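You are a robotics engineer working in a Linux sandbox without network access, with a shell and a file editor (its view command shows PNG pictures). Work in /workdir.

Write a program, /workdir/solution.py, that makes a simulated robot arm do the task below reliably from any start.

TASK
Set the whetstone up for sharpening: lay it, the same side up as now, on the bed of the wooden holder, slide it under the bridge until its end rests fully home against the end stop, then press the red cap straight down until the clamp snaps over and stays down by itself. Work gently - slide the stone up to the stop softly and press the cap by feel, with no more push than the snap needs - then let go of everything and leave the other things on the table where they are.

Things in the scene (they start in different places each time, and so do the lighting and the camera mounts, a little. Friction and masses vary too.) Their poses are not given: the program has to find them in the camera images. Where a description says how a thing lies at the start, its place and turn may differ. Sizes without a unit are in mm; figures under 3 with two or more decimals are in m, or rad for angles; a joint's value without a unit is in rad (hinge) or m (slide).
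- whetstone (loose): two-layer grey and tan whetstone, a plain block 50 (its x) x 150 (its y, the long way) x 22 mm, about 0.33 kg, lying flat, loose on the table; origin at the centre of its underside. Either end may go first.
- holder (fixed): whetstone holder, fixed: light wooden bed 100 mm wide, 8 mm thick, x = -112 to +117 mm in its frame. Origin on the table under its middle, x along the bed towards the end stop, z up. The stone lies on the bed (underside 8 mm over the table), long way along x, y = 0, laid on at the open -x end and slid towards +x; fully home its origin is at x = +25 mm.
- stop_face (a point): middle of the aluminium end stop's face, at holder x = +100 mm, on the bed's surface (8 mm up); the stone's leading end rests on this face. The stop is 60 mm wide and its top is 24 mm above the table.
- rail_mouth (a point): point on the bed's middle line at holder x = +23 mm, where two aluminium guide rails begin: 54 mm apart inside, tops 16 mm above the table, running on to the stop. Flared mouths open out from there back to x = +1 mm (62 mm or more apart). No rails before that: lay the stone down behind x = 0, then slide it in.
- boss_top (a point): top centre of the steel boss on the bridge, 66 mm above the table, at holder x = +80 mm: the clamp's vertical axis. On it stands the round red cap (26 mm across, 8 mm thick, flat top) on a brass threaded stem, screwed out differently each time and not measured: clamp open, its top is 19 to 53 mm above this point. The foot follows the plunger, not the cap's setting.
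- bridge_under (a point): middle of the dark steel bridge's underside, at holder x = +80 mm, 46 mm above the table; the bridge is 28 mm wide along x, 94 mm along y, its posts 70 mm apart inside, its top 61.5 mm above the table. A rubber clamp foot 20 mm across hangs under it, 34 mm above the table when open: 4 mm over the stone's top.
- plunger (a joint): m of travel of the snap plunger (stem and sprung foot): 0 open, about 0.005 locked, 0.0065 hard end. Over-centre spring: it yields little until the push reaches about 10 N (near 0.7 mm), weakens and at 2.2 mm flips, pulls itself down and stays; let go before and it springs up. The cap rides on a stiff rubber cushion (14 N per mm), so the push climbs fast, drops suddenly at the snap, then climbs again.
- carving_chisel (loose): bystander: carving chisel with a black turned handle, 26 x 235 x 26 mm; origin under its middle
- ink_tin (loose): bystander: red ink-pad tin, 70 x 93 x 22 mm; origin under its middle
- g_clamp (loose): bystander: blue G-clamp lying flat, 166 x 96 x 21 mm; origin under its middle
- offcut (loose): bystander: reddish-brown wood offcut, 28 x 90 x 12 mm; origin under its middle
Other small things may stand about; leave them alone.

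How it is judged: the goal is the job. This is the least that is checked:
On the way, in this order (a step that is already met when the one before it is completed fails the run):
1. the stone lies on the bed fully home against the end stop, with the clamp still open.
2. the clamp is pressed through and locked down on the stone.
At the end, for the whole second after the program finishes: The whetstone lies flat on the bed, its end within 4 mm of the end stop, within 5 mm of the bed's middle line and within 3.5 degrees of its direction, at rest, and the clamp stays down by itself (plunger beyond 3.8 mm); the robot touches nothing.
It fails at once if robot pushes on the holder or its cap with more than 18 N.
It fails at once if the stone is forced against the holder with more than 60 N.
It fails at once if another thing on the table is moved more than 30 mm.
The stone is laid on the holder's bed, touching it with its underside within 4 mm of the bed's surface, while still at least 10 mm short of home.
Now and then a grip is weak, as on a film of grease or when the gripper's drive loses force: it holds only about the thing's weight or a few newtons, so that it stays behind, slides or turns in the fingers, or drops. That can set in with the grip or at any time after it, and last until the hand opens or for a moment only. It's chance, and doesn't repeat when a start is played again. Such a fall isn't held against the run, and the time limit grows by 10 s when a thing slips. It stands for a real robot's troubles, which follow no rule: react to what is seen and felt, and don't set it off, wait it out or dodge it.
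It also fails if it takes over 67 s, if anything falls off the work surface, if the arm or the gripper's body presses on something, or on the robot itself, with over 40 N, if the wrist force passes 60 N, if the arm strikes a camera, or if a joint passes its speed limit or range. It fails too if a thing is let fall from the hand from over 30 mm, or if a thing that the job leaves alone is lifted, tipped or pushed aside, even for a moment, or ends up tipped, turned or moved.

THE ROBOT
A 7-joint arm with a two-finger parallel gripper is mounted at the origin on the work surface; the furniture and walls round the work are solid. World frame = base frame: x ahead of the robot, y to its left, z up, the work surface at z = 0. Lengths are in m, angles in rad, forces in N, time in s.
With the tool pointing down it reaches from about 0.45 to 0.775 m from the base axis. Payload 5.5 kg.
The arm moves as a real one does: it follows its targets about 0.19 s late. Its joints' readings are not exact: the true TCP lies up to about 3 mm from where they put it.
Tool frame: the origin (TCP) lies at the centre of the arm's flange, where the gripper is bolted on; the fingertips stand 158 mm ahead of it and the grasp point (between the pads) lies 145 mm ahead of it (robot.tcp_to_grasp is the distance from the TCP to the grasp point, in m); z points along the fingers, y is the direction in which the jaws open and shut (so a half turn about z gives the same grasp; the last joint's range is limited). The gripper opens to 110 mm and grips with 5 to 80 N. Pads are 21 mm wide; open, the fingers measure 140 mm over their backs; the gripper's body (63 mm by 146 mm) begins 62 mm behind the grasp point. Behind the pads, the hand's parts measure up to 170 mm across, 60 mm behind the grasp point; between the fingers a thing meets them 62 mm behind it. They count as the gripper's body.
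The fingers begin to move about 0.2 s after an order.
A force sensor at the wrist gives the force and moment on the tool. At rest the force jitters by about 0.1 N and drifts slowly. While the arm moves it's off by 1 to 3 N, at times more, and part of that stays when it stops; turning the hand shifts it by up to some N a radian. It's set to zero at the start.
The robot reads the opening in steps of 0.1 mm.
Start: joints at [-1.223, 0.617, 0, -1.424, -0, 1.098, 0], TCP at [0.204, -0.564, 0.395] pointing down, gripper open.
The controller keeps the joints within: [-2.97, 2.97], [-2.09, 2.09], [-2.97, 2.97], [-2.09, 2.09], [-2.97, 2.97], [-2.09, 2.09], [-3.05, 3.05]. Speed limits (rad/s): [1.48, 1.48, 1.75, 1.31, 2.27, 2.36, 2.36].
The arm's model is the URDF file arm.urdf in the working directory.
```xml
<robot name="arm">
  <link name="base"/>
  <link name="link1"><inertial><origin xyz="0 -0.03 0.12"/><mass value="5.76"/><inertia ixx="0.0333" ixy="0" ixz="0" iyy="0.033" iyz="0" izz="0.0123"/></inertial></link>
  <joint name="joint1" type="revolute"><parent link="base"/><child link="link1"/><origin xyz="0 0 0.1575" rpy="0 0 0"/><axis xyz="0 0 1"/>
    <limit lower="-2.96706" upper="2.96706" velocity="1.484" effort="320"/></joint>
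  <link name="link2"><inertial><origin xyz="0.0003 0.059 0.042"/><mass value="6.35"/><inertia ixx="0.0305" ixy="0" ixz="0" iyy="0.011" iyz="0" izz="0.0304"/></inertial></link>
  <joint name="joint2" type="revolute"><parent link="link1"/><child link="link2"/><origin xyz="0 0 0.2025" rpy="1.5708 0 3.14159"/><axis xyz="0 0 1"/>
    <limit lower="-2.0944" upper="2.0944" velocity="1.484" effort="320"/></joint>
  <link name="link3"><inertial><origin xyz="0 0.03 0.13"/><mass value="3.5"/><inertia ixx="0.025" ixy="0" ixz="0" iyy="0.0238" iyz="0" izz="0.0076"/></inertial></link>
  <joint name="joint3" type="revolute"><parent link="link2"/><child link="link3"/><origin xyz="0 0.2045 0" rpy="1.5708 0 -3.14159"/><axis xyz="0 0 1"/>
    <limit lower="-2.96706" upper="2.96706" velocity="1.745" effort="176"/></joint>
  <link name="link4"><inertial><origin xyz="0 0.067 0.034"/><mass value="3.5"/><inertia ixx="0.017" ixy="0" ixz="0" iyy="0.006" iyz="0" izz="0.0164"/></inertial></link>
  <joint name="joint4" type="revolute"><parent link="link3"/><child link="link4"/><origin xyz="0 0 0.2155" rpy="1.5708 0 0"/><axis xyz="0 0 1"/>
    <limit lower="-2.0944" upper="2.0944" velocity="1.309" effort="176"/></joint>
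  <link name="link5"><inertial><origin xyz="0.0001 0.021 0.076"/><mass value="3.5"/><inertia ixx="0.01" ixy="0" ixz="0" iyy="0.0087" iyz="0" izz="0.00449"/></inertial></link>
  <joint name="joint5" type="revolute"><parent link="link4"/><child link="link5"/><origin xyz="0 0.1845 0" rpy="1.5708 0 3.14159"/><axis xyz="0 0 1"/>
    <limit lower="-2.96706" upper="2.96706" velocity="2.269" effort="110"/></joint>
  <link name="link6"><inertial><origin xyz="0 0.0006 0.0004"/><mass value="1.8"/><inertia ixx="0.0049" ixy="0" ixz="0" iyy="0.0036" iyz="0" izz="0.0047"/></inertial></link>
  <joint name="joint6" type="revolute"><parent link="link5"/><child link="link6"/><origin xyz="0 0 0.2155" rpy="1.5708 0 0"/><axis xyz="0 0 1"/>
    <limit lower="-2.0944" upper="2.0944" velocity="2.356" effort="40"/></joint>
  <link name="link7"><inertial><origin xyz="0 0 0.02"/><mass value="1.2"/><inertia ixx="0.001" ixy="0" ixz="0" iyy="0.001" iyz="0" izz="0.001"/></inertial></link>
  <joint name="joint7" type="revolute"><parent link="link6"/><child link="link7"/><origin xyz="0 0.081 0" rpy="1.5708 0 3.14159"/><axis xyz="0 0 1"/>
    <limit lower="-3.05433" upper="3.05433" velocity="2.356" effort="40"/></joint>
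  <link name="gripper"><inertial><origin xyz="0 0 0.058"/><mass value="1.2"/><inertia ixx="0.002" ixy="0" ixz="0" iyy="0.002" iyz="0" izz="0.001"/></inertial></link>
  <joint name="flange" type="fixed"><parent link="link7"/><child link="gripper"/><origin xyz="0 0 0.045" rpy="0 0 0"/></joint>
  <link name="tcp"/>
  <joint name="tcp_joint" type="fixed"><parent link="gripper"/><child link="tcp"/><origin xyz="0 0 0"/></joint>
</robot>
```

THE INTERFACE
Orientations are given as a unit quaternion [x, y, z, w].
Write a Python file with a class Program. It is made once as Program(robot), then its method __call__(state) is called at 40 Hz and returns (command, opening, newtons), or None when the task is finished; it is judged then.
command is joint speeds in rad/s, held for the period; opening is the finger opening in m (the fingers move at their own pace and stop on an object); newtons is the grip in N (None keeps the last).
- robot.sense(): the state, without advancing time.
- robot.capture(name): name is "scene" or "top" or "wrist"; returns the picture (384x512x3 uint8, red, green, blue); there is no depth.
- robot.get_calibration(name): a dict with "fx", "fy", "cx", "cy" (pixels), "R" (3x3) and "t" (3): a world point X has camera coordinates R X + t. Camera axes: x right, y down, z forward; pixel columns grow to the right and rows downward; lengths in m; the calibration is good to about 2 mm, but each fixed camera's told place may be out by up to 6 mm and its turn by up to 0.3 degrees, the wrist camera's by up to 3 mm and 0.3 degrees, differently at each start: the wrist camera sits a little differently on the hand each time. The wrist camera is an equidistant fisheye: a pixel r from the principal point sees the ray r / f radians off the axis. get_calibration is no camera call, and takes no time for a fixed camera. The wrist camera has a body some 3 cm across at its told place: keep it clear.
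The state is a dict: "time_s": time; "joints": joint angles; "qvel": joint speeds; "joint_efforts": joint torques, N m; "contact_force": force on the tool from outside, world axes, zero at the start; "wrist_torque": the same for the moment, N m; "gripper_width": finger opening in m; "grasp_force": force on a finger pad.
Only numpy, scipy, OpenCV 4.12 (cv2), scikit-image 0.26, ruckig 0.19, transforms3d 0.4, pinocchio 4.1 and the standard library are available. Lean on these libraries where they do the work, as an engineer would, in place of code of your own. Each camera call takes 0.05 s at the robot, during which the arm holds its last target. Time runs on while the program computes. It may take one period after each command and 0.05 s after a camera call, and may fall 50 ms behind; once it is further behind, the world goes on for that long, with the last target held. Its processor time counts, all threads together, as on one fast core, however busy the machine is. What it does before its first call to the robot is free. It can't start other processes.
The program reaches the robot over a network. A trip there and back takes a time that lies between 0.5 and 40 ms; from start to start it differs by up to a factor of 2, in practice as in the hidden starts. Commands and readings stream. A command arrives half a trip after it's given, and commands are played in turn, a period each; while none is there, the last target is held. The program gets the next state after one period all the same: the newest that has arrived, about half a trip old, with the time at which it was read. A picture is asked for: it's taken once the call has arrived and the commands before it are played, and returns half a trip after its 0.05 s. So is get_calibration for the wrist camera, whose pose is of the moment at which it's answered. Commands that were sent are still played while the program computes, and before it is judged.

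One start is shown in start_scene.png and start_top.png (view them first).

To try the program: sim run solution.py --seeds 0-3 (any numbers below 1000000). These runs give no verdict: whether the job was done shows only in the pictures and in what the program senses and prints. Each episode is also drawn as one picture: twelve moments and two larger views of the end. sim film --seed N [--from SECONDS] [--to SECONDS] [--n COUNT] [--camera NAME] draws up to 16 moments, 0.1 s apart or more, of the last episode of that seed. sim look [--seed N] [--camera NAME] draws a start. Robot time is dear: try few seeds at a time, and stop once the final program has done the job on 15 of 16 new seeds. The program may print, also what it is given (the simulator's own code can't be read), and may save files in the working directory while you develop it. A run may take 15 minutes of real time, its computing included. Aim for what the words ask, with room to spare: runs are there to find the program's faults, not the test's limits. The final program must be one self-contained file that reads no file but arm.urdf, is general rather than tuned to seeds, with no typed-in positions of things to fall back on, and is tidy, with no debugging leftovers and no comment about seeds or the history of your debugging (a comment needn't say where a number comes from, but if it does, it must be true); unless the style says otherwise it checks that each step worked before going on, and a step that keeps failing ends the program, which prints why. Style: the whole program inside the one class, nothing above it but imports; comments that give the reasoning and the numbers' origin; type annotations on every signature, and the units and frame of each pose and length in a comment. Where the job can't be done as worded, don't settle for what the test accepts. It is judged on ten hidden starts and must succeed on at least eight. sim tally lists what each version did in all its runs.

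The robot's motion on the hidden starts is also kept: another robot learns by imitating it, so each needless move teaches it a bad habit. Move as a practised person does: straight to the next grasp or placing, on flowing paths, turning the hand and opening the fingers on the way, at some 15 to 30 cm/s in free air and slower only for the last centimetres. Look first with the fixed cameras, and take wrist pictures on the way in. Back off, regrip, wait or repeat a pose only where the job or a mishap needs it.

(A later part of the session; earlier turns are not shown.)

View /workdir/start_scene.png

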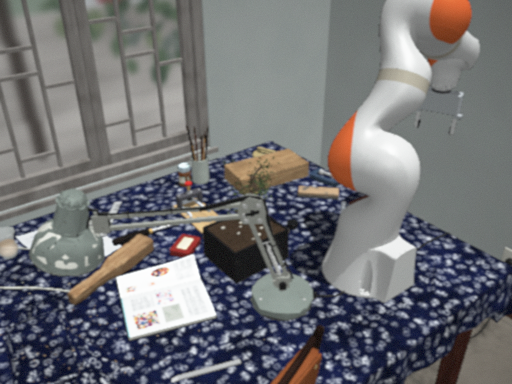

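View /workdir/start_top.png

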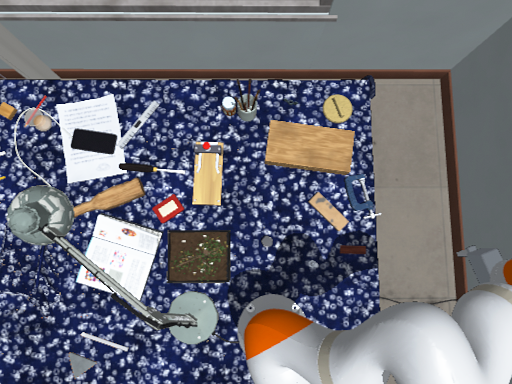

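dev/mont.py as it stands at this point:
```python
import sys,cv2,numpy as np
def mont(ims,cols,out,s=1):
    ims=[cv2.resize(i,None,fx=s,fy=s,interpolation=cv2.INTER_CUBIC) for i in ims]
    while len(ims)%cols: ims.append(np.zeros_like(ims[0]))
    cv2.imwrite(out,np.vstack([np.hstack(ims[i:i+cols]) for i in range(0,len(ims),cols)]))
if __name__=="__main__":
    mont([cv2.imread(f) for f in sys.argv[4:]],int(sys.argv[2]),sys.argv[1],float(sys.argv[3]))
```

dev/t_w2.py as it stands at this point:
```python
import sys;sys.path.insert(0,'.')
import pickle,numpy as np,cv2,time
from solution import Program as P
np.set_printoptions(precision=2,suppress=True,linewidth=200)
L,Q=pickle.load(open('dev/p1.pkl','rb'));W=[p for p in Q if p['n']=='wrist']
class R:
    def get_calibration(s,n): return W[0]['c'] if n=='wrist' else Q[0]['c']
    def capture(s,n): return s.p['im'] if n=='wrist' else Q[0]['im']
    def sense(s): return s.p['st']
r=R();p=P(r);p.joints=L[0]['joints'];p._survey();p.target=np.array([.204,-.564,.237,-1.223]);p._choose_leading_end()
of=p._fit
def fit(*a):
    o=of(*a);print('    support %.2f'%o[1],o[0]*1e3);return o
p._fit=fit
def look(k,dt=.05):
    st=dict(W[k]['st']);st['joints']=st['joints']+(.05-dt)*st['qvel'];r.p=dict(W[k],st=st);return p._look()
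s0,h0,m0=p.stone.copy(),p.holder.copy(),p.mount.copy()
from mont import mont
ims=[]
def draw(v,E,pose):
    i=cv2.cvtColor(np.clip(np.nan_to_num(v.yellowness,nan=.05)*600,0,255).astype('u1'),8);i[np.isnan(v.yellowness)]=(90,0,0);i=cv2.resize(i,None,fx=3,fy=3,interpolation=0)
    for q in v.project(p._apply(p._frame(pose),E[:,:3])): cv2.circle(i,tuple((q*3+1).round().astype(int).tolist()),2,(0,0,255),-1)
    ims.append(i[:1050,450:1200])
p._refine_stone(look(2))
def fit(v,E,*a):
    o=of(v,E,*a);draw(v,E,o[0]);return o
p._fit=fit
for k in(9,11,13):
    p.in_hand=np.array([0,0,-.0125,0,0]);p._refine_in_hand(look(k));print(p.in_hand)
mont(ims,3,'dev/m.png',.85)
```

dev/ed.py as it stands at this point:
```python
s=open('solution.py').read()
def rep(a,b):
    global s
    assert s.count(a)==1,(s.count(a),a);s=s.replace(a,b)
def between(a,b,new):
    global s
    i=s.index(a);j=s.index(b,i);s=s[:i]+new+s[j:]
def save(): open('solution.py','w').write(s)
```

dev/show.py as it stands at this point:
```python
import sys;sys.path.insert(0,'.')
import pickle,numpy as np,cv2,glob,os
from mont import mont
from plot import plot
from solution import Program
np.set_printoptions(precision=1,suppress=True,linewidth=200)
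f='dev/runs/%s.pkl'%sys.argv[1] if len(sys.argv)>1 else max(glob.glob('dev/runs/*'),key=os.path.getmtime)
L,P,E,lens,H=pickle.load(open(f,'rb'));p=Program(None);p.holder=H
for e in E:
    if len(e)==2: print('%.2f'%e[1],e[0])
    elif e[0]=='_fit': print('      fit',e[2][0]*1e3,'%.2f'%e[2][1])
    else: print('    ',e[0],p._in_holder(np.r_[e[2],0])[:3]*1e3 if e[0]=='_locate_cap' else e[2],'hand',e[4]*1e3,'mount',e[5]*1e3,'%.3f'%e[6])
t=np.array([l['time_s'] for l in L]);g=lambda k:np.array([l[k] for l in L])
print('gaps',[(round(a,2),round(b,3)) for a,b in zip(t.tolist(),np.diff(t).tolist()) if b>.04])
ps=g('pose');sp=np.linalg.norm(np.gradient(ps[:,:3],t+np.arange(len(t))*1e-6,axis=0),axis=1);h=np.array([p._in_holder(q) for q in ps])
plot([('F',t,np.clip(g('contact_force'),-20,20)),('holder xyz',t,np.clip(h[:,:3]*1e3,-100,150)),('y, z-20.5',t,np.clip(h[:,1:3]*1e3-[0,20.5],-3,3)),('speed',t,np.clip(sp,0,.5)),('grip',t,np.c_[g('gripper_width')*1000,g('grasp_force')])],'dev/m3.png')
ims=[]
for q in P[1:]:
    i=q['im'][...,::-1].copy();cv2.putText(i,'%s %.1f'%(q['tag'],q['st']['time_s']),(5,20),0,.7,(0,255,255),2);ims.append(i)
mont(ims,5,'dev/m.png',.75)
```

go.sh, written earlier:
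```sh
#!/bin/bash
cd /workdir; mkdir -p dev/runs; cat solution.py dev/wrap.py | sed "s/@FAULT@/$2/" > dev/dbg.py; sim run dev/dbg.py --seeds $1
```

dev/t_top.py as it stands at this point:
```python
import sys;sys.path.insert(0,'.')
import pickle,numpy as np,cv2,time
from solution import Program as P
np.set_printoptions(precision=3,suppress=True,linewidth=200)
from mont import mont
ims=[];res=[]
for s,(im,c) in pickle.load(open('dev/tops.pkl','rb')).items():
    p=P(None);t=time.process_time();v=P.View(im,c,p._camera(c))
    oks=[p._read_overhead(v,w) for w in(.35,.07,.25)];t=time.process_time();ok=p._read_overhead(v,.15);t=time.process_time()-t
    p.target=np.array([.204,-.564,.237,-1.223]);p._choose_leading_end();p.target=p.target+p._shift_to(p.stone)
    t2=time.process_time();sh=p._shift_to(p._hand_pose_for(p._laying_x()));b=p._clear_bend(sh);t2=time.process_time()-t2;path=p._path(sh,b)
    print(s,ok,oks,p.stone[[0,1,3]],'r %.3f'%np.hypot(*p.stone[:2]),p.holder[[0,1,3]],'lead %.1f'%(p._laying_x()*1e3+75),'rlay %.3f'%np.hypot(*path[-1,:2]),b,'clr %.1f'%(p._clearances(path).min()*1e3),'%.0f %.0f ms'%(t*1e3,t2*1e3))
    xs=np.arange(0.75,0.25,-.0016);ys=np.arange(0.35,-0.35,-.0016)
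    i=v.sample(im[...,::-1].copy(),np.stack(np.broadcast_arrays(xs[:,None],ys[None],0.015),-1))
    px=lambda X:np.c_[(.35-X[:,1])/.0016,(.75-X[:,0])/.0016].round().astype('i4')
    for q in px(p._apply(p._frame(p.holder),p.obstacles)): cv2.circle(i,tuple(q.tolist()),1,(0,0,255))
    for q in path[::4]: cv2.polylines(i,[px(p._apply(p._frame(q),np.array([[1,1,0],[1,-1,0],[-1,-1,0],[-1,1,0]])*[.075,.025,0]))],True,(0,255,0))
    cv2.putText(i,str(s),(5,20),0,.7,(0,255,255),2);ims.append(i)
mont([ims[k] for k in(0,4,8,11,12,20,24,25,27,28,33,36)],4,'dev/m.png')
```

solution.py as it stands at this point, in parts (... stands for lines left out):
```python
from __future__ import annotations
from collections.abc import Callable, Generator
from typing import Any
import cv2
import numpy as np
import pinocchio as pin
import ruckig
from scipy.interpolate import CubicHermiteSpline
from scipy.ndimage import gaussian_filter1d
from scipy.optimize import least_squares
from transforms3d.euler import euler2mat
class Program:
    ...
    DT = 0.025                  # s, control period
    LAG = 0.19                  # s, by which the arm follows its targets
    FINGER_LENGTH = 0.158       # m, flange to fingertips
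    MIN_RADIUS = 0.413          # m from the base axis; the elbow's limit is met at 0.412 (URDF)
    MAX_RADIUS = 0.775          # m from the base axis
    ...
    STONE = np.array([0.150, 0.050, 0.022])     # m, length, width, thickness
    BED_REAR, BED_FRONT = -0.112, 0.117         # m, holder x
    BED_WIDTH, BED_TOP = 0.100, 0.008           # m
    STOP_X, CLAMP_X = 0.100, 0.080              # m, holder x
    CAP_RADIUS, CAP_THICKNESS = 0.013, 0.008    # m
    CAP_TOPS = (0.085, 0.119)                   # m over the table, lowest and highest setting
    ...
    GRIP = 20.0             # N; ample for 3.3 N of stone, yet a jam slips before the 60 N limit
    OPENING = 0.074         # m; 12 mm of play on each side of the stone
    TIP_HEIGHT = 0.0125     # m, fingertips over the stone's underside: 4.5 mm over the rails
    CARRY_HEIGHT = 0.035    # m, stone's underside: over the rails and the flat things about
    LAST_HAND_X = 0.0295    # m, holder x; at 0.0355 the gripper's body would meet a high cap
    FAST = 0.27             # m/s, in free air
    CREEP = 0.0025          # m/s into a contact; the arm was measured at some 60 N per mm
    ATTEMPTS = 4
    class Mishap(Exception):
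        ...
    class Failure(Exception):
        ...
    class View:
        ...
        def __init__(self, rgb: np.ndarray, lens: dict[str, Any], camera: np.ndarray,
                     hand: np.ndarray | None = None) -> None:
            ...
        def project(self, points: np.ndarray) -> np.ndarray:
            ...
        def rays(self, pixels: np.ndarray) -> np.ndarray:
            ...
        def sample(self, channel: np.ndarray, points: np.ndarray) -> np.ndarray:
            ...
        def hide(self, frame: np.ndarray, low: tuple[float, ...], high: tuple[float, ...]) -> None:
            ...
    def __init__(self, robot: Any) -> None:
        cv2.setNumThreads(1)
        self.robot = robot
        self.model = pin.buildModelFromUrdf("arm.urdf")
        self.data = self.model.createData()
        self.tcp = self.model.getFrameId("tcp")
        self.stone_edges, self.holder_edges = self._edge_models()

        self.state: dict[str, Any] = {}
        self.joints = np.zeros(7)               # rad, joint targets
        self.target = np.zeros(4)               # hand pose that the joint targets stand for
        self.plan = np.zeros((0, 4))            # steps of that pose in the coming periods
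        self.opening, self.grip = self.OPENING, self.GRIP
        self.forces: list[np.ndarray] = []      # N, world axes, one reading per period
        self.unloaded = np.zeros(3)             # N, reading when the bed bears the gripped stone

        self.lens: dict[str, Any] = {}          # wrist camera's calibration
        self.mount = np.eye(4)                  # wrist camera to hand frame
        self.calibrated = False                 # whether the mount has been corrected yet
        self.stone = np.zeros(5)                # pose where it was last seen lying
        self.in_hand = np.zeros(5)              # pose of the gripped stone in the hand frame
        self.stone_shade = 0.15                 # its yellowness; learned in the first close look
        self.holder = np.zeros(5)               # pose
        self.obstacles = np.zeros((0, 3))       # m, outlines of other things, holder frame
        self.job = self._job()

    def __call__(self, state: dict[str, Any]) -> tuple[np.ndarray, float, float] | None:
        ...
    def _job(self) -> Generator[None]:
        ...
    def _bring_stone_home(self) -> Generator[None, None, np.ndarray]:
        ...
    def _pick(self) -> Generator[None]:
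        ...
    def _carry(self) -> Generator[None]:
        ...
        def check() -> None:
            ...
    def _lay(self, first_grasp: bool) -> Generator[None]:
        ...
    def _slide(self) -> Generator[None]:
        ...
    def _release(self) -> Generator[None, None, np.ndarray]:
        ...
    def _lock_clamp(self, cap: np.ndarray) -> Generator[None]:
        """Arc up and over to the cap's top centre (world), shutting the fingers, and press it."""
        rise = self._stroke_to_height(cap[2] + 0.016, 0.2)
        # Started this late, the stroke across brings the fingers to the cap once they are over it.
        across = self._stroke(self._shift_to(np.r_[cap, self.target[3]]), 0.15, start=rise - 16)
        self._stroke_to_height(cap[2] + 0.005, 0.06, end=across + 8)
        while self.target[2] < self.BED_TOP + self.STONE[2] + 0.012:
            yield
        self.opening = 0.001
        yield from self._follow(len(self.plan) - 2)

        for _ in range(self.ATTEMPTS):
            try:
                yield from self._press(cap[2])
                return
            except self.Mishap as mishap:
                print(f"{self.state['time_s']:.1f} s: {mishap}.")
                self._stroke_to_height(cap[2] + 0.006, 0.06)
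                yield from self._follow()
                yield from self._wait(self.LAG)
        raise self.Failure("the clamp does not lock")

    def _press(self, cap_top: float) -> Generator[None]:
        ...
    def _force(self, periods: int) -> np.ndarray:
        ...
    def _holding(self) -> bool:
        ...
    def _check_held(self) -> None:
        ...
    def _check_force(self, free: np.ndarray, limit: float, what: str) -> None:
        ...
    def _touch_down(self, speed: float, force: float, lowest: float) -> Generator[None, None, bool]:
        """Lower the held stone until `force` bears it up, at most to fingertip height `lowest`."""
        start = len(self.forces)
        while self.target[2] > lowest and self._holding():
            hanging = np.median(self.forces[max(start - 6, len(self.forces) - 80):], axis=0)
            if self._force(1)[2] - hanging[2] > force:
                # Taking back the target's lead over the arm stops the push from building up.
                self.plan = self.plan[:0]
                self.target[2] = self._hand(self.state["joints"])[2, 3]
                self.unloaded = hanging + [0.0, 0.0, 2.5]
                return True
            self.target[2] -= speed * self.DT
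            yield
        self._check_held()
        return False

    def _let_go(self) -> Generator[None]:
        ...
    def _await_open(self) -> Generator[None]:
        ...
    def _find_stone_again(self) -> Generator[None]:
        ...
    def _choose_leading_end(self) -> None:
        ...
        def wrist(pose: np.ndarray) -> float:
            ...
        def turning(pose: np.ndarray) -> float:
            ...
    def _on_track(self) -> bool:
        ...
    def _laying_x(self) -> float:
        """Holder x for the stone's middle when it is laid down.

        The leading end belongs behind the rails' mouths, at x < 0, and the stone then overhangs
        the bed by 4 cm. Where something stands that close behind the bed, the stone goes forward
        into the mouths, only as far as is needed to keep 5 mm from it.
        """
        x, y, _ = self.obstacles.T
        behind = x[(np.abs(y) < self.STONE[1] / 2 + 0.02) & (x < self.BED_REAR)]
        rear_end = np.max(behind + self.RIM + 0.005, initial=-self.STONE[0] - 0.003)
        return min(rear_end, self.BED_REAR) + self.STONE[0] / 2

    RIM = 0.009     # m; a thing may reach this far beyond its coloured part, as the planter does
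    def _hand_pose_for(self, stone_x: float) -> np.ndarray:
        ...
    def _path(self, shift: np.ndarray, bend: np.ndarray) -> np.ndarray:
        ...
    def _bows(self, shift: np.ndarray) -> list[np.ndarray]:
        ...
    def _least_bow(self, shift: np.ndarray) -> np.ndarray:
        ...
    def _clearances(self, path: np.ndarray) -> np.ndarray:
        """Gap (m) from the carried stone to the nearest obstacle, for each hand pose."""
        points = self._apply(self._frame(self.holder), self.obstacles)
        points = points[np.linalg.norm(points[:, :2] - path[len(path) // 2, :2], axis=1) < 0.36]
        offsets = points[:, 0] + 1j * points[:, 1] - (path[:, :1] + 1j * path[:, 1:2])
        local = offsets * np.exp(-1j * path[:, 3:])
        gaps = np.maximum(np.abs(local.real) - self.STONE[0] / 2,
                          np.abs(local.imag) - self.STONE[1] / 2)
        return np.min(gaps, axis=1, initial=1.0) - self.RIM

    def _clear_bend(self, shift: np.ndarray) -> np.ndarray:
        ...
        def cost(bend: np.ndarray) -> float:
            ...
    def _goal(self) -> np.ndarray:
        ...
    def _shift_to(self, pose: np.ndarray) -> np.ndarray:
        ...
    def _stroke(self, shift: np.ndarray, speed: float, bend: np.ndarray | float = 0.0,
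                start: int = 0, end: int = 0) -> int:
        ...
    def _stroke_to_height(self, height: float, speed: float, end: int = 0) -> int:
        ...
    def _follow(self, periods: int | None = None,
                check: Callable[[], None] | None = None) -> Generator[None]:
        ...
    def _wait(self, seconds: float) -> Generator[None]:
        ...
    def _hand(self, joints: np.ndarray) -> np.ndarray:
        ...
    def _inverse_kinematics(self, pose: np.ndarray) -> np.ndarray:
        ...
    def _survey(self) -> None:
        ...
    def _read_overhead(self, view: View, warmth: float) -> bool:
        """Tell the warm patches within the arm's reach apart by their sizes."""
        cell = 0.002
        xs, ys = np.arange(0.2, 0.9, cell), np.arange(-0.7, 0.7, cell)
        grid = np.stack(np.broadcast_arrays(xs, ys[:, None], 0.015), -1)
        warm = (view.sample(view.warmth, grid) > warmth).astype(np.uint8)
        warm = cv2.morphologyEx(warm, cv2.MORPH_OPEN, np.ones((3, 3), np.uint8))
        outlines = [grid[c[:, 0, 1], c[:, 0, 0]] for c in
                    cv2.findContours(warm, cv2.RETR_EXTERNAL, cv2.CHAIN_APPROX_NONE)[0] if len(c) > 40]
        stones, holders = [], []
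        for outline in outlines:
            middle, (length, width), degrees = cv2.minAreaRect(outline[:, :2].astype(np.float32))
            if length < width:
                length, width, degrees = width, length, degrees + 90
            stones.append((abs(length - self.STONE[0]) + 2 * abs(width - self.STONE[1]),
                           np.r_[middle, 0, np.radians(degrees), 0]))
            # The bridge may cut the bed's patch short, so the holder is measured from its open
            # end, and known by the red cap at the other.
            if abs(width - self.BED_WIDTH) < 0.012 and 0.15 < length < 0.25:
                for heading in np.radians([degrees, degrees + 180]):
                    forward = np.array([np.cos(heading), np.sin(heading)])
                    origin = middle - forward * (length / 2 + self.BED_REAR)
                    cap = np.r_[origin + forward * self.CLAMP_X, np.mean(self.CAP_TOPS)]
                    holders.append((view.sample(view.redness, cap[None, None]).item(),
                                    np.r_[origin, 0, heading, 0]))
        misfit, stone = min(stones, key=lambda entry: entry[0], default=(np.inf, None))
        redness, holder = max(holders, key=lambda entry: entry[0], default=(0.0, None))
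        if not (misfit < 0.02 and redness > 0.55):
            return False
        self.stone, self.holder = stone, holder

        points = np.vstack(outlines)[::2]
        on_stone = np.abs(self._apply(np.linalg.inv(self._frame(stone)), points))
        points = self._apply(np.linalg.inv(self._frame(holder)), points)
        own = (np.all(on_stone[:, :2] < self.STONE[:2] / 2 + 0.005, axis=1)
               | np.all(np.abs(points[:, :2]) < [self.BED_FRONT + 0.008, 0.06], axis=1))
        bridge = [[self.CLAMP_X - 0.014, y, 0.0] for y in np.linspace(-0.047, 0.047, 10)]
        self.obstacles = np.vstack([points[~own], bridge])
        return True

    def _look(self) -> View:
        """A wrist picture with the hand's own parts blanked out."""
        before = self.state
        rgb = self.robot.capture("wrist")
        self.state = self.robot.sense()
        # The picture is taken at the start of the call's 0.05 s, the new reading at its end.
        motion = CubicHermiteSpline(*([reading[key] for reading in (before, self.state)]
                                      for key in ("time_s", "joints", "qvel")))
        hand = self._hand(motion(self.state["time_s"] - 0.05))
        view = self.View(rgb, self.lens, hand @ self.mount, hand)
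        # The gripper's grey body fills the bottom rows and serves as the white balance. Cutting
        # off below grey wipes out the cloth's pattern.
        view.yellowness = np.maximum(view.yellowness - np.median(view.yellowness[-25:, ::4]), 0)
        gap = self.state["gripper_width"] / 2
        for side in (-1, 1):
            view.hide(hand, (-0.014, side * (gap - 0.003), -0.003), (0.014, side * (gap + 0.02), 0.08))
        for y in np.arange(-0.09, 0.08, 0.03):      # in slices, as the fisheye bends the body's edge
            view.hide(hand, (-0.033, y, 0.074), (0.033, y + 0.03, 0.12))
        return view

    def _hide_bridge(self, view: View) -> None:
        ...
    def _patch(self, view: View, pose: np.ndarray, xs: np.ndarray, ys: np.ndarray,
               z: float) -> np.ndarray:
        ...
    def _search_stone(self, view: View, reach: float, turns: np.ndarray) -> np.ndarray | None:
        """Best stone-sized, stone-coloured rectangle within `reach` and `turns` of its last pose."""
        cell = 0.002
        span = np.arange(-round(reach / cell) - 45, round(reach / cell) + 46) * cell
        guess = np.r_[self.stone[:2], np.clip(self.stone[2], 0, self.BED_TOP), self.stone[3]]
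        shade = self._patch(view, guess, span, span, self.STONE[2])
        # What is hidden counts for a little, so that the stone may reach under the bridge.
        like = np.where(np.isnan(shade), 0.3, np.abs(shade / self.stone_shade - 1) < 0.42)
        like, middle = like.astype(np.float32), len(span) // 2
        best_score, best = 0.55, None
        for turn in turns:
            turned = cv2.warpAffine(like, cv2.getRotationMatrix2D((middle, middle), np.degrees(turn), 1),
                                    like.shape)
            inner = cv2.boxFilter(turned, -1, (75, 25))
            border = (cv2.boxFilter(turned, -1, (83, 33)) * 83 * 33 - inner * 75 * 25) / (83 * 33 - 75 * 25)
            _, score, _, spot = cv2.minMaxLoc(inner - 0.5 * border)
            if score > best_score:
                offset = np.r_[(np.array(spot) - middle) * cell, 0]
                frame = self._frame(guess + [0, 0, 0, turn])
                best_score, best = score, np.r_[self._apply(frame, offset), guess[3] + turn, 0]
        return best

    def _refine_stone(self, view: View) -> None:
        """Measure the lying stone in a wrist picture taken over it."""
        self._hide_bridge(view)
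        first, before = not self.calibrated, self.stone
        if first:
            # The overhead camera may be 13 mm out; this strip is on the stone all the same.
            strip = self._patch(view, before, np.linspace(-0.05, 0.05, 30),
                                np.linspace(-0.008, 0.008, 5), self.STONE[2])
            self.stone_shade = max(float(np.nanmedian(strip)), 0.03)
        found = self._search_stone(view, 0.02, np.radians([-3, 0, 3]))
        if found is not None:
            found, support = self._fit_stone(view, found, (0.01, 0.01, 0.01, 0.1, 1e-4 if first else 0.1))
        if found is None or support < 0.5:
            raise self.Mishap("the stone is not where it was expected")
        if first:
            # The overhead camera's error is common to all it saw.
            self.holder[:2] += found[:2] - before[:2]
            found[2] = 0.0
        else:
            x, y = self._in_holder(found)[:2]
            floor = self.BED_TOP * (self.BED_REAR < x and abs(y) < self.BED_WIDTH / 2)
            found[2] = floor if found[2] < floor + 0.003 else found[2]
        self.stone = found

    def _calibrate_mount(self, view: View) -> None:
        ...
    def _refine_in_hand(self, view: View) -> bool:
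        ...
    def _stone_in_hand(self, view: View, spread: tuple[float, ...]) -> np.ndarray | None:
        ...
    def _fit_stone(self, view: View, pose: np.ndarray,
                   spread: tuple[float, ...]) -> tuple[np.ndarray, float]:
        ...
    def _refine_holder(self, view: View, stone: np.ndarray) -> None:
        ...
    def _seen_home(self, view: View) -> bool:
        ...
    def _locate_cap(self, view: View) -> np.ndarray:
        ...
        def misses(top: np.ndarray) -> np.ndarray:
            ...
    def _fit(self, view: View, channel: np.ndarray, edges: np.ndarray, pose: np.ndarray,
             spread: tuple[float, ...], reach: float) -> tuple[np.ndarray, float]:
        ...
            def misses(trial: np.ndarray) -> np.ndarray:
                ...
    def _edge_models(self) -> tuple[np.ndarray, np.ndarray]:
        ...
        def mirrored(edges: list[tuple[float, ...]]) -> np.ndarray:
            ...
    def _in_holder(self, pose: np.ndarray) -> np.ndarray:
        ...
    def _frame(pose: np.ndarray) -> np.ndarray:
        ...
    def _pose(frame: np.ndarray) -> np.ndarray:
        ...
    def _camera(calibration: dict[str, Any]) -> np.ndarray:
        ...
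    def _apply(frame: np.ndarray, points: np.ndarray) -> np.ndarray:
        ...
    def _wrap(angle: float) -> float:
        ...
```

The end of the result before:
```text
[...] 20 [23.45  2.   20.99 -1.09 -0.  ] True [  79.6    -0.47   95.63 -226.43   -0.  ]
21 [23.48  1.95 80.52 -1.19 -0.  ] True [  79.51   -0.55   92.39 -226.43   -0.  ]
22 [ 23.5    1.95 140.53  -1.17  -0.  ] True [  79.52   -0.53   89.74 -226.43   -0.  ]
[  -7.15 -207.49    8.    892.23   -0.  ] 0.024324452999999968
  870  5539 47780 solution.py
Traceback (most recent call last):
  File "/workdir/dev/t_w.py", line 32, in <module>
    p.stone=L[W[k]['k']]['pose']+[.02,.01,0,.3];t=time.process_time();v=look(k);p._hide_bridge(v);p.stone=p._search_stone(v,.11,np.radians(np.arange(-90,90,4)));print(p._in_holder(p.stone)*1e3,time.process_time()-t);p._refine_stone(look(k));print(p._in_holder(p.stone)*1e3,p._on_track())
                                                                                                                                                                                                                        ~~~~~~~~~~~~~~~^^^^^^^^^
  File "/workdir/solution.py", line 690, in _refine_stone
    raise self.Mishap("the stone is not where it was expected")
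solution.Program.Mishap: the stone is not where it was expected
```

```bash
cd /workdir; sed -n '1,/^s0,h0/p' dev/t_w.py > dev/t_w2.py; cat >> dev/t_w2.py <<'E'
from mont import mont
ims=[];p._refine_stone(look(2))
for k in(21,22,8):
    v=look(k);p._hide_bridge(v);y=v.yellowness
    i=cv2.applyColorMap(np.clip(np.nan_to_num(y)/.152*100,0,255).astype('u1'),cv2.COLORMAP_JET);i[np.isnan(y)]=0;ims.append(i)
mont(ims,3,'dev/m.png',1.2)
E
python dev/t_w2.py; grep -c '^$' solution.py; grep -n "    def " solution.py | awk '{print $3}' | cut -d'(' -f1 | sort | uniq -d
```

View /workdir/dev/m.png

```text
    support 0.92 [  486.39   -40.32    -1.44 -1314.91     0.01]
105
__init__
misses
```

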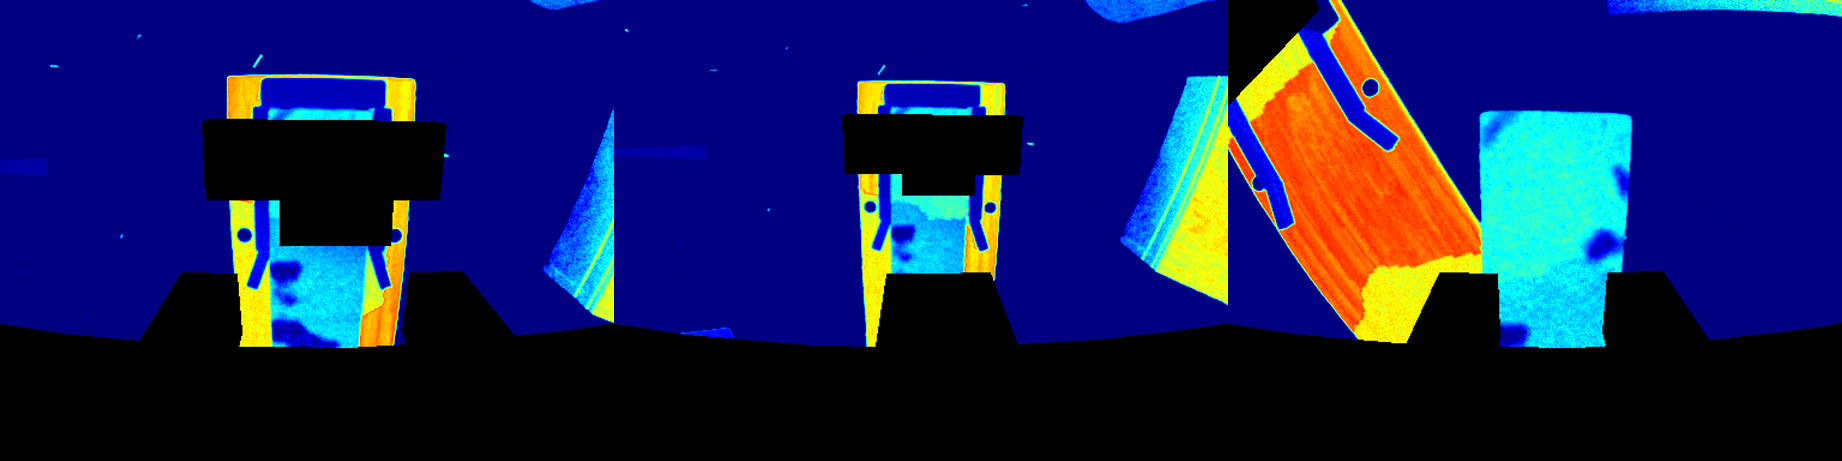

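```bash
cd /workdir; cat > dev/ed3.py <<'E'
from ed import *
rep("(-0.033, y, 0.074), (0.033, y + 0.03, 0.12)","(-0.032, y, 0.084), (0.032, y + 0.03, 0.12)")
between("        # What is hidden counts","    def _refine_stone",'''        # Stone colour counts +1, any other -1, and what is hidden 0. The shaded side of a wooden
        # thing can have the stone's colour, so the known things count as other.
        like = np.where(np.abs(shade / self.stone_shade - 1) < 0.45, 1, -1) * np.isfinite(shade)
        like, middle = like.astype(np.float32), len(span) // 2
        to_guess = np.linalg.inv(self._frame(guess)) @ self._frame(self.holder)
        for outline in self.obstacles:
            cells = self._apply(to_guess, outline)[:, :2] / cell + middle
            cv2.fillPoly(like, [cells.round().astype(np.int32)], -1)
        near = (np.hypot(span, span[:, None]) < reach).astype(np.uint8)
        inner, outer = (75, 25), (83, 33)       # cells: the stone, and it with a border of 8 mm
        best_score, best = 0.3, None
        for turn in turns:
            rotation = cv2.getRotationMatrix2D((middle, middle), np.degrees(turn), 1)
            turned = cv2.warpAffine(like, rotation, like.shape)
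            inside, whole = (cv2.boxFilter(turned, -1, size, normalize=False) for size in (inner, outer))
            _, score, _, spot = cv2.minMaxLoc((2 * inside - whole) / np.prod(outer), near)
            if score > best_score:
                offset = np.r_[(np.array(spot) - middle) * cell, 0]
                frame = self._frame(guess + [0, 0, 0, turn])
                best_score, best = score, np.r_[self._apply(frame, offset), guess[3] + turn, 0]
        return best

''')
between("        points = np.vstack(outlines)[::2]","        return True",'''        def covers(outline: np.ndarray, pose: np.ndarray, size: np.ndarray) -> bool:
            middle = self._apply(np.linalg.inv(self._frame(pose)), outline.mean(axis=0))
            return bool(np.all(np.abs(middle[:2]) < size / 2))

        bed = np.array([2 * self.BED_FRONT, self.BED_WIDTH])
        self.obstacles = [self._apply(np.linalg.inv(self._frame(holder)), outline[::2])
                          for outline in outlines
                          if not covers(outline, stone, self.STONE[:2]) and not covers(outline, holder, bed)]
        bridge = np.linspace([self.CLAMP_X - 0.014, -0.047, 0], [self.CLAMP_X - 0.014, 0.047, 0], 10)
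        self.obstacles.append(bridge)
''')
rep("self.obstacles = np.zeros((0, 3))       #","self.obstacles: list[np.ndarray] = []   #")
rep("x, y, _ = self.obstacles.T","x, y, _ = np.vstack(self.obstacles).T")
rep("self._apply(self._frame(self.holder), self.obstacles)","self._apply(self._frame(self.holder), np.vstack(self.obstacles))")
rep("cap[2] + 0.005, 0.06","cap[2] + 0.008, 0.06")
save()
E
python dev/ed3.py; sed -i 's/p.obstacles))/np.vstack(p.obstacles)))/' dev/t_top.py; python dev/t_w.py | tail -7; dev/go.sh 1; python dev/show.py
```

```text
22 [ 23.49   1.93 140.53  -2.34  -0.  ] True [  79.51   -0.62   89.77 -227.6    -0.  ]
[ 25.11   1.49   8.   -16.52  -0.  ] 0.028215455
    support 0.99 [567.84 177.56  10.5  216.63 -12.53]
[ 24.7    1.64   8.   -10.97 -12.53] True
[ 25.14   1.49   8.   -16.5   -0.  ] 0.02713521899999982
    support 0.91 [569.47 177.77  10.72 209.57 -78.29]
[ 26.33   1.47   8.   -18.03 -78.29] True
seed 1: ran (29.31 s)
  peaks (forces smoothed over 0.04 s; joint_speed as a share of its limit): {'wrist_N': 15.64, 'joint_speed': 0.82}
  printed:
    16.8 s: the cap does not yield.
    19.9 s: the cap does not yield.
    23.1 s: the cap does not yield.
    26.4 s: the cap does not yield.
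    Giving up: the clamp does not lock.
    log 0.5391_0.1775
seed 1 drawn, picture: /workdir/pics/film_4_1.png
1 run
0.00 _pick
      fit [  486.7   -39.7     0.  -1315.8     0. ] 0.91
     _refine_stone None hand [0. 0. 0. 0. 0.] mount [ 79.6   9.  139.2] 0.158
      fit [  487.6   -40.3    -0.7 -1315.1     0. ] 0.92
     _calibrate_mount None hand [  0.8   0.  -12.5   0.    0. ] mount [ 79.6   8.2 139.9] 0.158
4.38 _carry
6.11 _lay
      fit [469.5 148.9  37.5 138.6   5.7] 1.00
     _refine_in_hand True hand [ 1.7  0.  -9.9  0.   5.5] mount [ 79.6   8.2 139.9] 0.158
      fit [544.3 171.2   1.6 226.8  -0. ] 1.00
     _refine_holder None hand [ 1.7  0.  -9.9  0.   5.5] mount [ 79.6   8.2 139.9] 0.158
6.75 _touch_down
      fit [468.  153.9  10.8 226.8  11.5] 0.98
     _refine_in_hand True hand [ 1.5  0.  -9.7  0.  11.3] mount [ 79.6   8.2 139.9] 0.158
      fit [544.7 170.    1.6 219.9  -0. ] 1.00
     _refine_holder None hand [ 1.5  0.  -9.7  0.  11.3] mount [ 79.6   8.2 139.9] 0.158
7.56 _slide
11.28 _release
     _seen_home True hand [ 1.5  0.  -9.7  0.  11.3] mount [ 79.6   8.2 139.9] 0.158
     _locate_cap [79.2  0.3 96.6] hand [ 1.5  0.  -9.7  0.  11.3] mount [ 79.6   8.2 139.9] 0.158
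11.55 _lock_clamp
13.05 _press
17.43 _press
20.62 _press
23.82 _press
gaps [(0.0, 0.083), (2.86, 0.092), (4.33, 0.083), (6.11, 0.092), (7.5, 0.083), (11.43, 0.092)]
```

View /workdir/dev/m3.png

View /workdir/dev/m.png

```bash
cd /workdir; cat > dev/pr.py <<'E'
import sys,pickle,numpy as np,glob,os
np.set_printoptions(precision=2,suppress=True,linewidth=200)
f='dev/runs/%s.pkl'%sys.argv[4] if len(sys.argv)>4 else max(glob.glob('dev/runs/*'),key=os.path.getmtime)
L=pickle.load(open(f,'rb'))[0]
for l in [l for l in L if float(sys.argv[1])<l['time_s']<float(sys.argv[2])][::int(sys.argv[3])]: print(l['tag'],'%.2f'%l['time_s'],l['cmd'][:3]*1e3,l['pose'][:3]*1e3,l['contact_force'],l['wrist_torque'],l['gripper_width'])
E
python dev/pr.py 13.5 17.3 2
```

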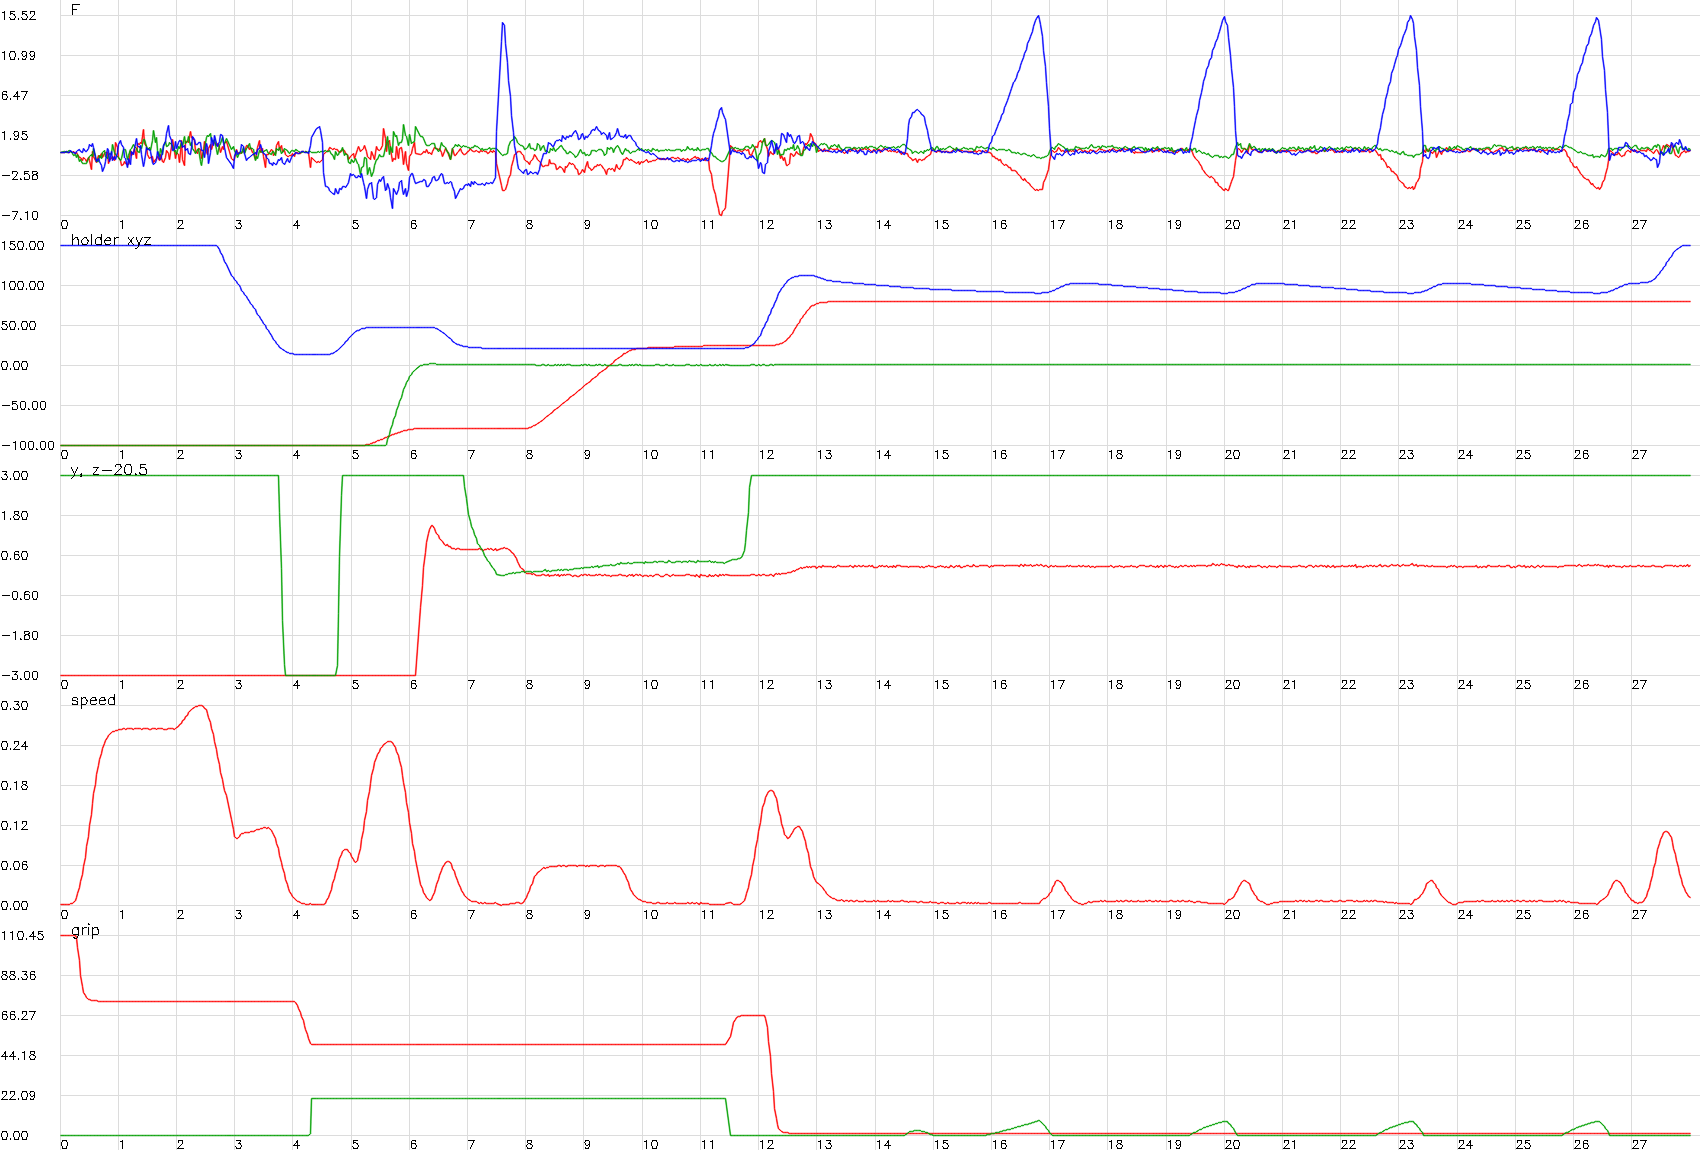

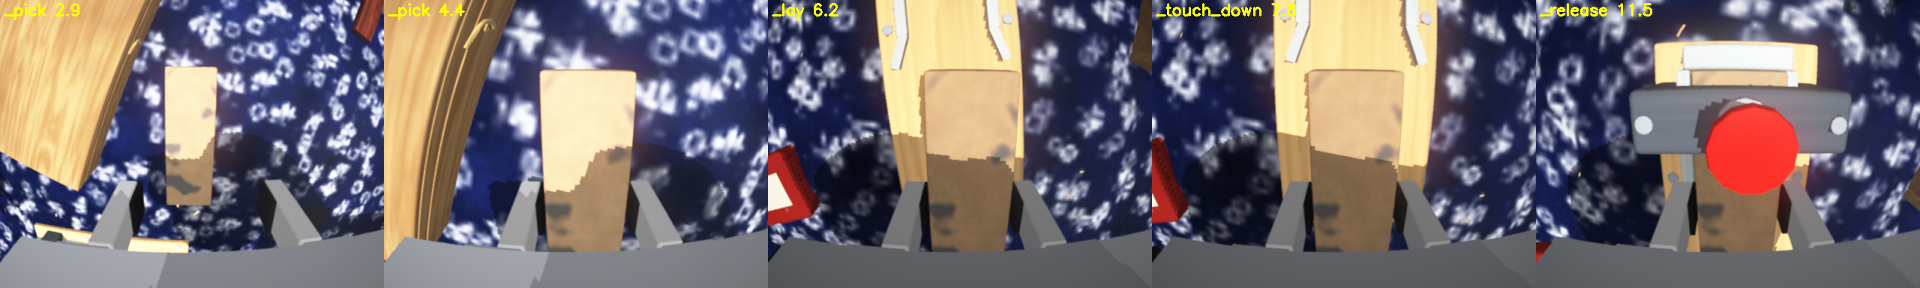

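```text
_press 13.53 [621.89 187.51 101.64] [621.89 187.5  103.  ] [ 0.18  0.54 -0.12] [ 0.01 -0.   -0.01] 0.000954
_press 13.57 [621.89 187.51 101.34] [621.88 187.53 102.7 ] [0.08 0.48 0.3 ] [ 0.    0.   -0.01] 0.000954
_press 13.62 [621.89 187.51 101.04] [621.89 187.48 102.36] [0.4  0.51 0.2 ] [-0.   -0.   -0.01] 0.000954
_press 13.68 [621.89 187.51 100.74] [621.89 187.51 102.06] [0.19 0.4  0.14] [ 0. -0. -0.] 0.000954
_press 13.72 [621.89 187.51 100.44] [621.88 187.52 101.74] [ 0.18  0.51 -0.03] [ 0.01 -0.   -0.01] 0.000954
_press 13.78 [621.89 187.51 100.14] [621.91 187.5  101.47] [0.28 0.56 0.05] [ 0.    0.   -0.01] 0.000954
_press 13.82 [621.89 187.51  99.84] [621.91 187.51 101.18] [ 0.38  0.53 -0.3 ] [ 0.   -0.   -0.01] 0.000954
_press 13.88 [621.89 187.51  99.54] [621.89 187.49 100.87] [0.38 0.41 0.18] [ 0.   -0.01  0.  ] 0.000954
_press 13.93 [621.89 187.51  99.24] [621.91 187.51 100.56] [ 0.14  0.7  -0.02] [ 0.01 -0.01 -0.01] 0.000954
_press 13.97 [621.89 187.51  98.94] [621.9  187.49 100.25] [0.32 0.52 0.16] [ 0.01 -0.   -0.01] 0.000954
_press 14.03 [621.89 187.51  98.64] [621.91 187.47  99.97] [ 0.25  0.36 -0.13] [-0.   -0.   -0.01] 0.000954
_press 14.07 [621.89 187.51  98.34] [621.89 187.53  99.65] [0.26 0.66 0.15] [ 0.01 -0.   -0.01] 0.000954
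_press 14.12 [621.89 187.51  98.04] [621.91 187.53  99.37] [0.32 0.64 0.07] [ 0.    0.   -0.01] 0.000954
_press 14.18 [621.89 187.51  97.74] [621.9  187.5   99.07] [0.34 0.61 0.45] [-0.   -0.   -0.02] 0.000954
_press 14.22 [621.89 187.51  97.44] [621.92 187.48  98.76] [0.08 0.54 0.38] [ 0.   -0.   -0.01] 0.000954
_press 14.28 [621.89 187.51  97.14] [621.89 187.51  98.47] [0.14 0.56 0.27] [ 0.01 -0.   -0.01] 0.000954
_press 14.32 [621.89 187.51  96.84] [621.89 187.54  98.15] [0.03 0.67 0.29] [ 0.01 -0.   -0.01] 0.000954
_press 14.38 [621.89 187.51  96.54] [621.89 187.52  97.86] [-0.02  0.58  0.32] [ 0.   -0.   -0.01] 0.000954
_press 14.43 [621.89 187.51  96.24] [621.91 187.53  97.57] [ 0.23  0.49 -0.01] [ 0.   -0.   -0.01] 0.000954
_press 14.47 [621.89 187.51  95.94] [621.9  187.51  97.25] [-0.06  0.85 -0.09] [ 0.   -0.   -0.01] 0.000954
_press 14.53 [621.89 187.51  95.64] [621.91 187.51  96.96] [-0.13  0.71  0.12] [ 0.01 -0.   -0.  ] 0.000954
_press 14.57 [621.89 187.51  95.34] [621.93 187.48  96.69] [-0.48  0.45  3.02] [-0.07  0.08 -0.01] 0.000954
_press 14.62 [621.89 187.51  95.19] [621.92 187.49  96.45] [-0.77  0.22  4.09] [-0.1   0.18 -0.01] 0.000954
_press 14.68 [621.89 187.51  95.04] [621.95 187.5   96.2 ] [-0.8   0.06  4.46] [-0.13  0.21 -0.02] 0.000954
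_press 14.72 [621.89 187.51  94.89] [621.94 187.51  95.92] [-1.13  0.01  4.81] [-0.14  0.22 -0.02] 0.000954
_press 14.78 [621.89 187.51  94.74] [621.96 187.49  95.73] [-0.8   0.03  4.45] [-0.14  0.2  -0.01] 0.000954
_press 14.82 [621.89 187.51  94.59] [621.96 187.49  95.49] [-0.82 -0.15  4.13] [-0.12  0.18 -0.01] 0.000954
_press 14.88 [621.89 187.51  94.44] [621.92 187.51  95.28] [-0.55  0.13  3.26] [-0.09  0.15 -0.01] 0.000954
_press 14.93 [621.89 187.51  94.29] [621.94 187.53  95.1 ] [-0.39  0.23  1.75] [-0.04  0.09 -0.01] 0.000954
_press 14.97 [621.89 187.51  94.14] [621.93 187.5   94.86] [0.16 0.51 0.19] [ 0.01  0.   -0.01] 0.000954
_press 15.03 [621.89 187.51  93.99] [621.92 187.48  94.68] [0.18 0.25 0.09] [ 0.01 -0.   -0.01] 0.000954
_press 15.07 [621.89 187.51  93.84] [621.89 187.49  94.49] [0.23 0.6  0.15] [ 0.01 -0.01 -0.01] 0.000954
_press 15.12 [621.89 187.51  93.69] [621.91 187.54  94.38] [0.08 0.41 0.17] [-0.   -0.   -0.01] 0.000954
_press 15.18 [621.89 187.51  93.54] [621.91 187.49  94.2 ] [0.09 0.43 0.08] [ 0.01  0.   -0.01] 0.000954
_press 15.22 [621.89 187.51  93.39] [621.92 187.51  94.08] [0.12 0.46 0.06] [ 0.01 -0.01 -0.01] 0.000954
_press 15.28 [621.89 187.51  93.24] [621.9  187.48  93.89] [-0.04  0.68  0.02] [-0.   -0.01 -0.  ] 0.000954
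_press 15.32 [621.89 187.51  93.09] [621.91 187.49  93.75] [ 0.2   0.45 -0.01] [ 0.   -0.01 -0.01] 0.000954
_press 15.38 [621.89 187.51  92.94] [621.91 187.49  93.62] [0.3  0.24 0.  ] [ 0.    0.   -0.01] 0.000954
_press 15.43 [621.89 187.51  92.79] [621.93 187.5   93.46] [0.26 0.28 0.25] [-0.   -0.   -0.01] 0.000954
_press 15.47 [621.89 187.51  92.64] [621.93 187.49  93.32] [0.15 0.32 0.11] [ 0.    0.   -0.01] 0.000954
_press 15.53 [621.89 187.51  92.49] [621.9  187.5   93.16] [0.05 0.55 0.1 ] [-0.   -0.01 -0.01] 0.000954
_press 15.57 [621.89 187.51  92.34] [621.89 187.54  93.  ] [0.07 0.46 0.04] [ 0.01  0.   -0.  ] 0.000954
_press 15.62 [621.89 187.51  92.19] [621.9  187.5   92.84] [ 0.1   0.41 -0.08] [ 0.01 -0.   -0.01] 0.000954
_press 15.68 [621.89 187.51  92.04] [621.89 187.5   92.68] [0.01 0.46 0.03] [ 0.    0.   -0.01] 0.000954
_press 15.72 [621.89 187.51  91.89] [621.91 187.51  92.57] [ 0.15  0.34 -0.09] [ 0.    0.   -0.01] 0.000954
_press 15.78 [621.89 187.51  91.74] [621.91 187.51  92.41] [ 0.2   0.53 -0.24] [ 0.   -0.01 -0.01] 0.000954
_press 15.82 [621.89 187.51  91.59] [621.9  187.52  92.26] [ 0.12  0.64 -0.16] [-0.   -0.   -0.01] 0.000954
_press 15.88 [621.89 187.51  91.44] [621.91 187.52  92.12] [ 0.06  0.39 -0.01] [ 0.01 -0.01 -0.01] 0.000954
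_press 15.93 [621.89 187.51  91.29] [621.91 187.52  91.97] [ 0.06  0.55 -0.05] [ 0.01 -0.01 -0.01] 0.000954
_press 15.97 [621.89 187.51  91.14] [621.9  187.48  91.8 ] [-0.03  0.42  0.9 ] [ 0.    0.02 -0.01] 0.000954
_press 16.02 [621.89 187.51  90.99] [621.93 187.51  91.69] [-0.44  0.49  1.77] [-0.    0.06 -0.01] 0.000954
_press 16.07 [621.89 187.51  90.84] [621.92 187.53  91.56] [-0.68  0.31  2.34] [-0.01  0.12 -0.01] 0.000954
_press 16.12 [621.89 187.51  90.69] [621.92 187.53  91.43] [-0.96  0.28  3.2 ] [-0.03  0.15 -0.  ] 0.000954
_press 16.18 [621.89 187.51  90.54] [621.92 187.53  91.32] [-1.17  0.28  4.15] [-0.02  0.21 -0.01] 0.000954
_press 16.23 [621.89 187.51  90.39] [621.94 187.51  91.21] [-1.52  0.29  5.02] [-0.04  0.25 -0.01] 0.000954
_press 16.27 [621.89 187.51  90.24] [621.94 187.54  91.09] [-1.49  0.21  5.85] [-0.04  0.31  0.  ] 0.000954
_press 16.32 [621.89 187.51  90.09] [621.96 187.55  90.97] [-1.68  0.16  6.82] [-0.06  0.36 -0.  ] 0.000954
_press 16.38 [621.89 187.51  89.94] [621.95 187.55  90.83] [-2.07 -0.02  7.91] [-0.08  0.42 -0.01] 0.000954
_press 16.43 [621.89 187.51  89.79] [621.95 187.55  90.7 ] [-2.23 -0.19  8.44] [-0.09  0.48 -0.  ] 0.000954
_press 16.48 [621.89 187.51  89.64] [621.99 187.52  90.61] [-2.69 -0.14  9.34] [-0.1   0.53 -0.01] 0.000954
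_press 16.52 [621.89 187.51  89.49] [621.96 187.57  90.46] [-2.93 -0.23 10.11] [-0.1   0.58 -0.01] 0.000954
_press 16.57 [621.89 187.51  89.34] [621.97 187.58  90.34] [-2.99 -0.2  11.21] [-0.12  0.64 -0.  ] 0.000954
_press 16.62 [621.89 187.51  89.19] [622.   187.55  90.25] [-3.4  -0.32 12.28] [-0.13  0.7  -0.01] 0.000954
_press 16.68 [621.89 187.51  89.04] [622.02 187.58  90.13] [-3.77 -0.44 13.1 ] [-0.15  0.76 -0.01] 0.000954
_press 16.73 [621.89 187.51  88.89] [622.02 187.56  90.  ] [-4.08 -0.31 14.18] [-0.15  0.82 -0.  ] 0.000954
_press 16.77 [621.89 187.51  90.99] [622.02 187.58  89.9 ] [-4.22 -0.65 15.15] [-0.17  0.88 -0.01] 0.000954
_press 16.82 [621.89 187.51  91.5 ] [622.02 187.55  89.82] [-4.27 -0.6  15.06] [-0.16  0.86 -0.  ] 0.000954
_press 16.88 [621.89 187.51  92.85] [621.96 187.55  90.09] [-4.21 -0.6  13.07] [-0.19  0.85 -0.  ] 0.000954
_press 16.93 [621.89 187.51  94.96] [621.96 187.56  90.57] [-2.94 -0.46  9.69] [-0.16  0.65 -0.01] 0.000954
_press 16.98 [621.89 187.51  97.39] [621.96 187.49  91.16] [-1.94 -0.21  5.22] [-0.09  0.38 -0.01] 0.000954
_press 17.02 [621.89 187.51  99.72] [621.88 187.52  92.01] [ 0.1   0.48 -0.39] [-0.01 -0.01 -0.01] 0.000954
_press 17.07 [621.89 187.51 101.5 ] [621.87 187.48  93.33] [-0.01  0.31 -0.78] [ 0.01 -0.01 -0.01] 0.000954
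_press 17.12 [621.89 187.51 102.39] [621.9  187.5   95.09] [ 0.1   0.69 -0.2 ] [ 0.   -0.01 -0.01] 0.000954
_press 17.18 [621.89 187.51 102.63] [621.91 187.5   96.96] [ 0.47  0.92 -0.13] [-0.   -0.01 -0.01] 0.000954
_press 17.23 [621.89 187.51 102.64] [621.92 187.51  98.69] [ 0.15  0.67 -0.4 ] [ 0.01 -0.01 -0.01] 0.000954
_press 17.27 [621.89 187.51 102.64] [621.95 187.52 100.06] [-0.    0.27  0.25] [-0. -0. -0.] 0.000954
```

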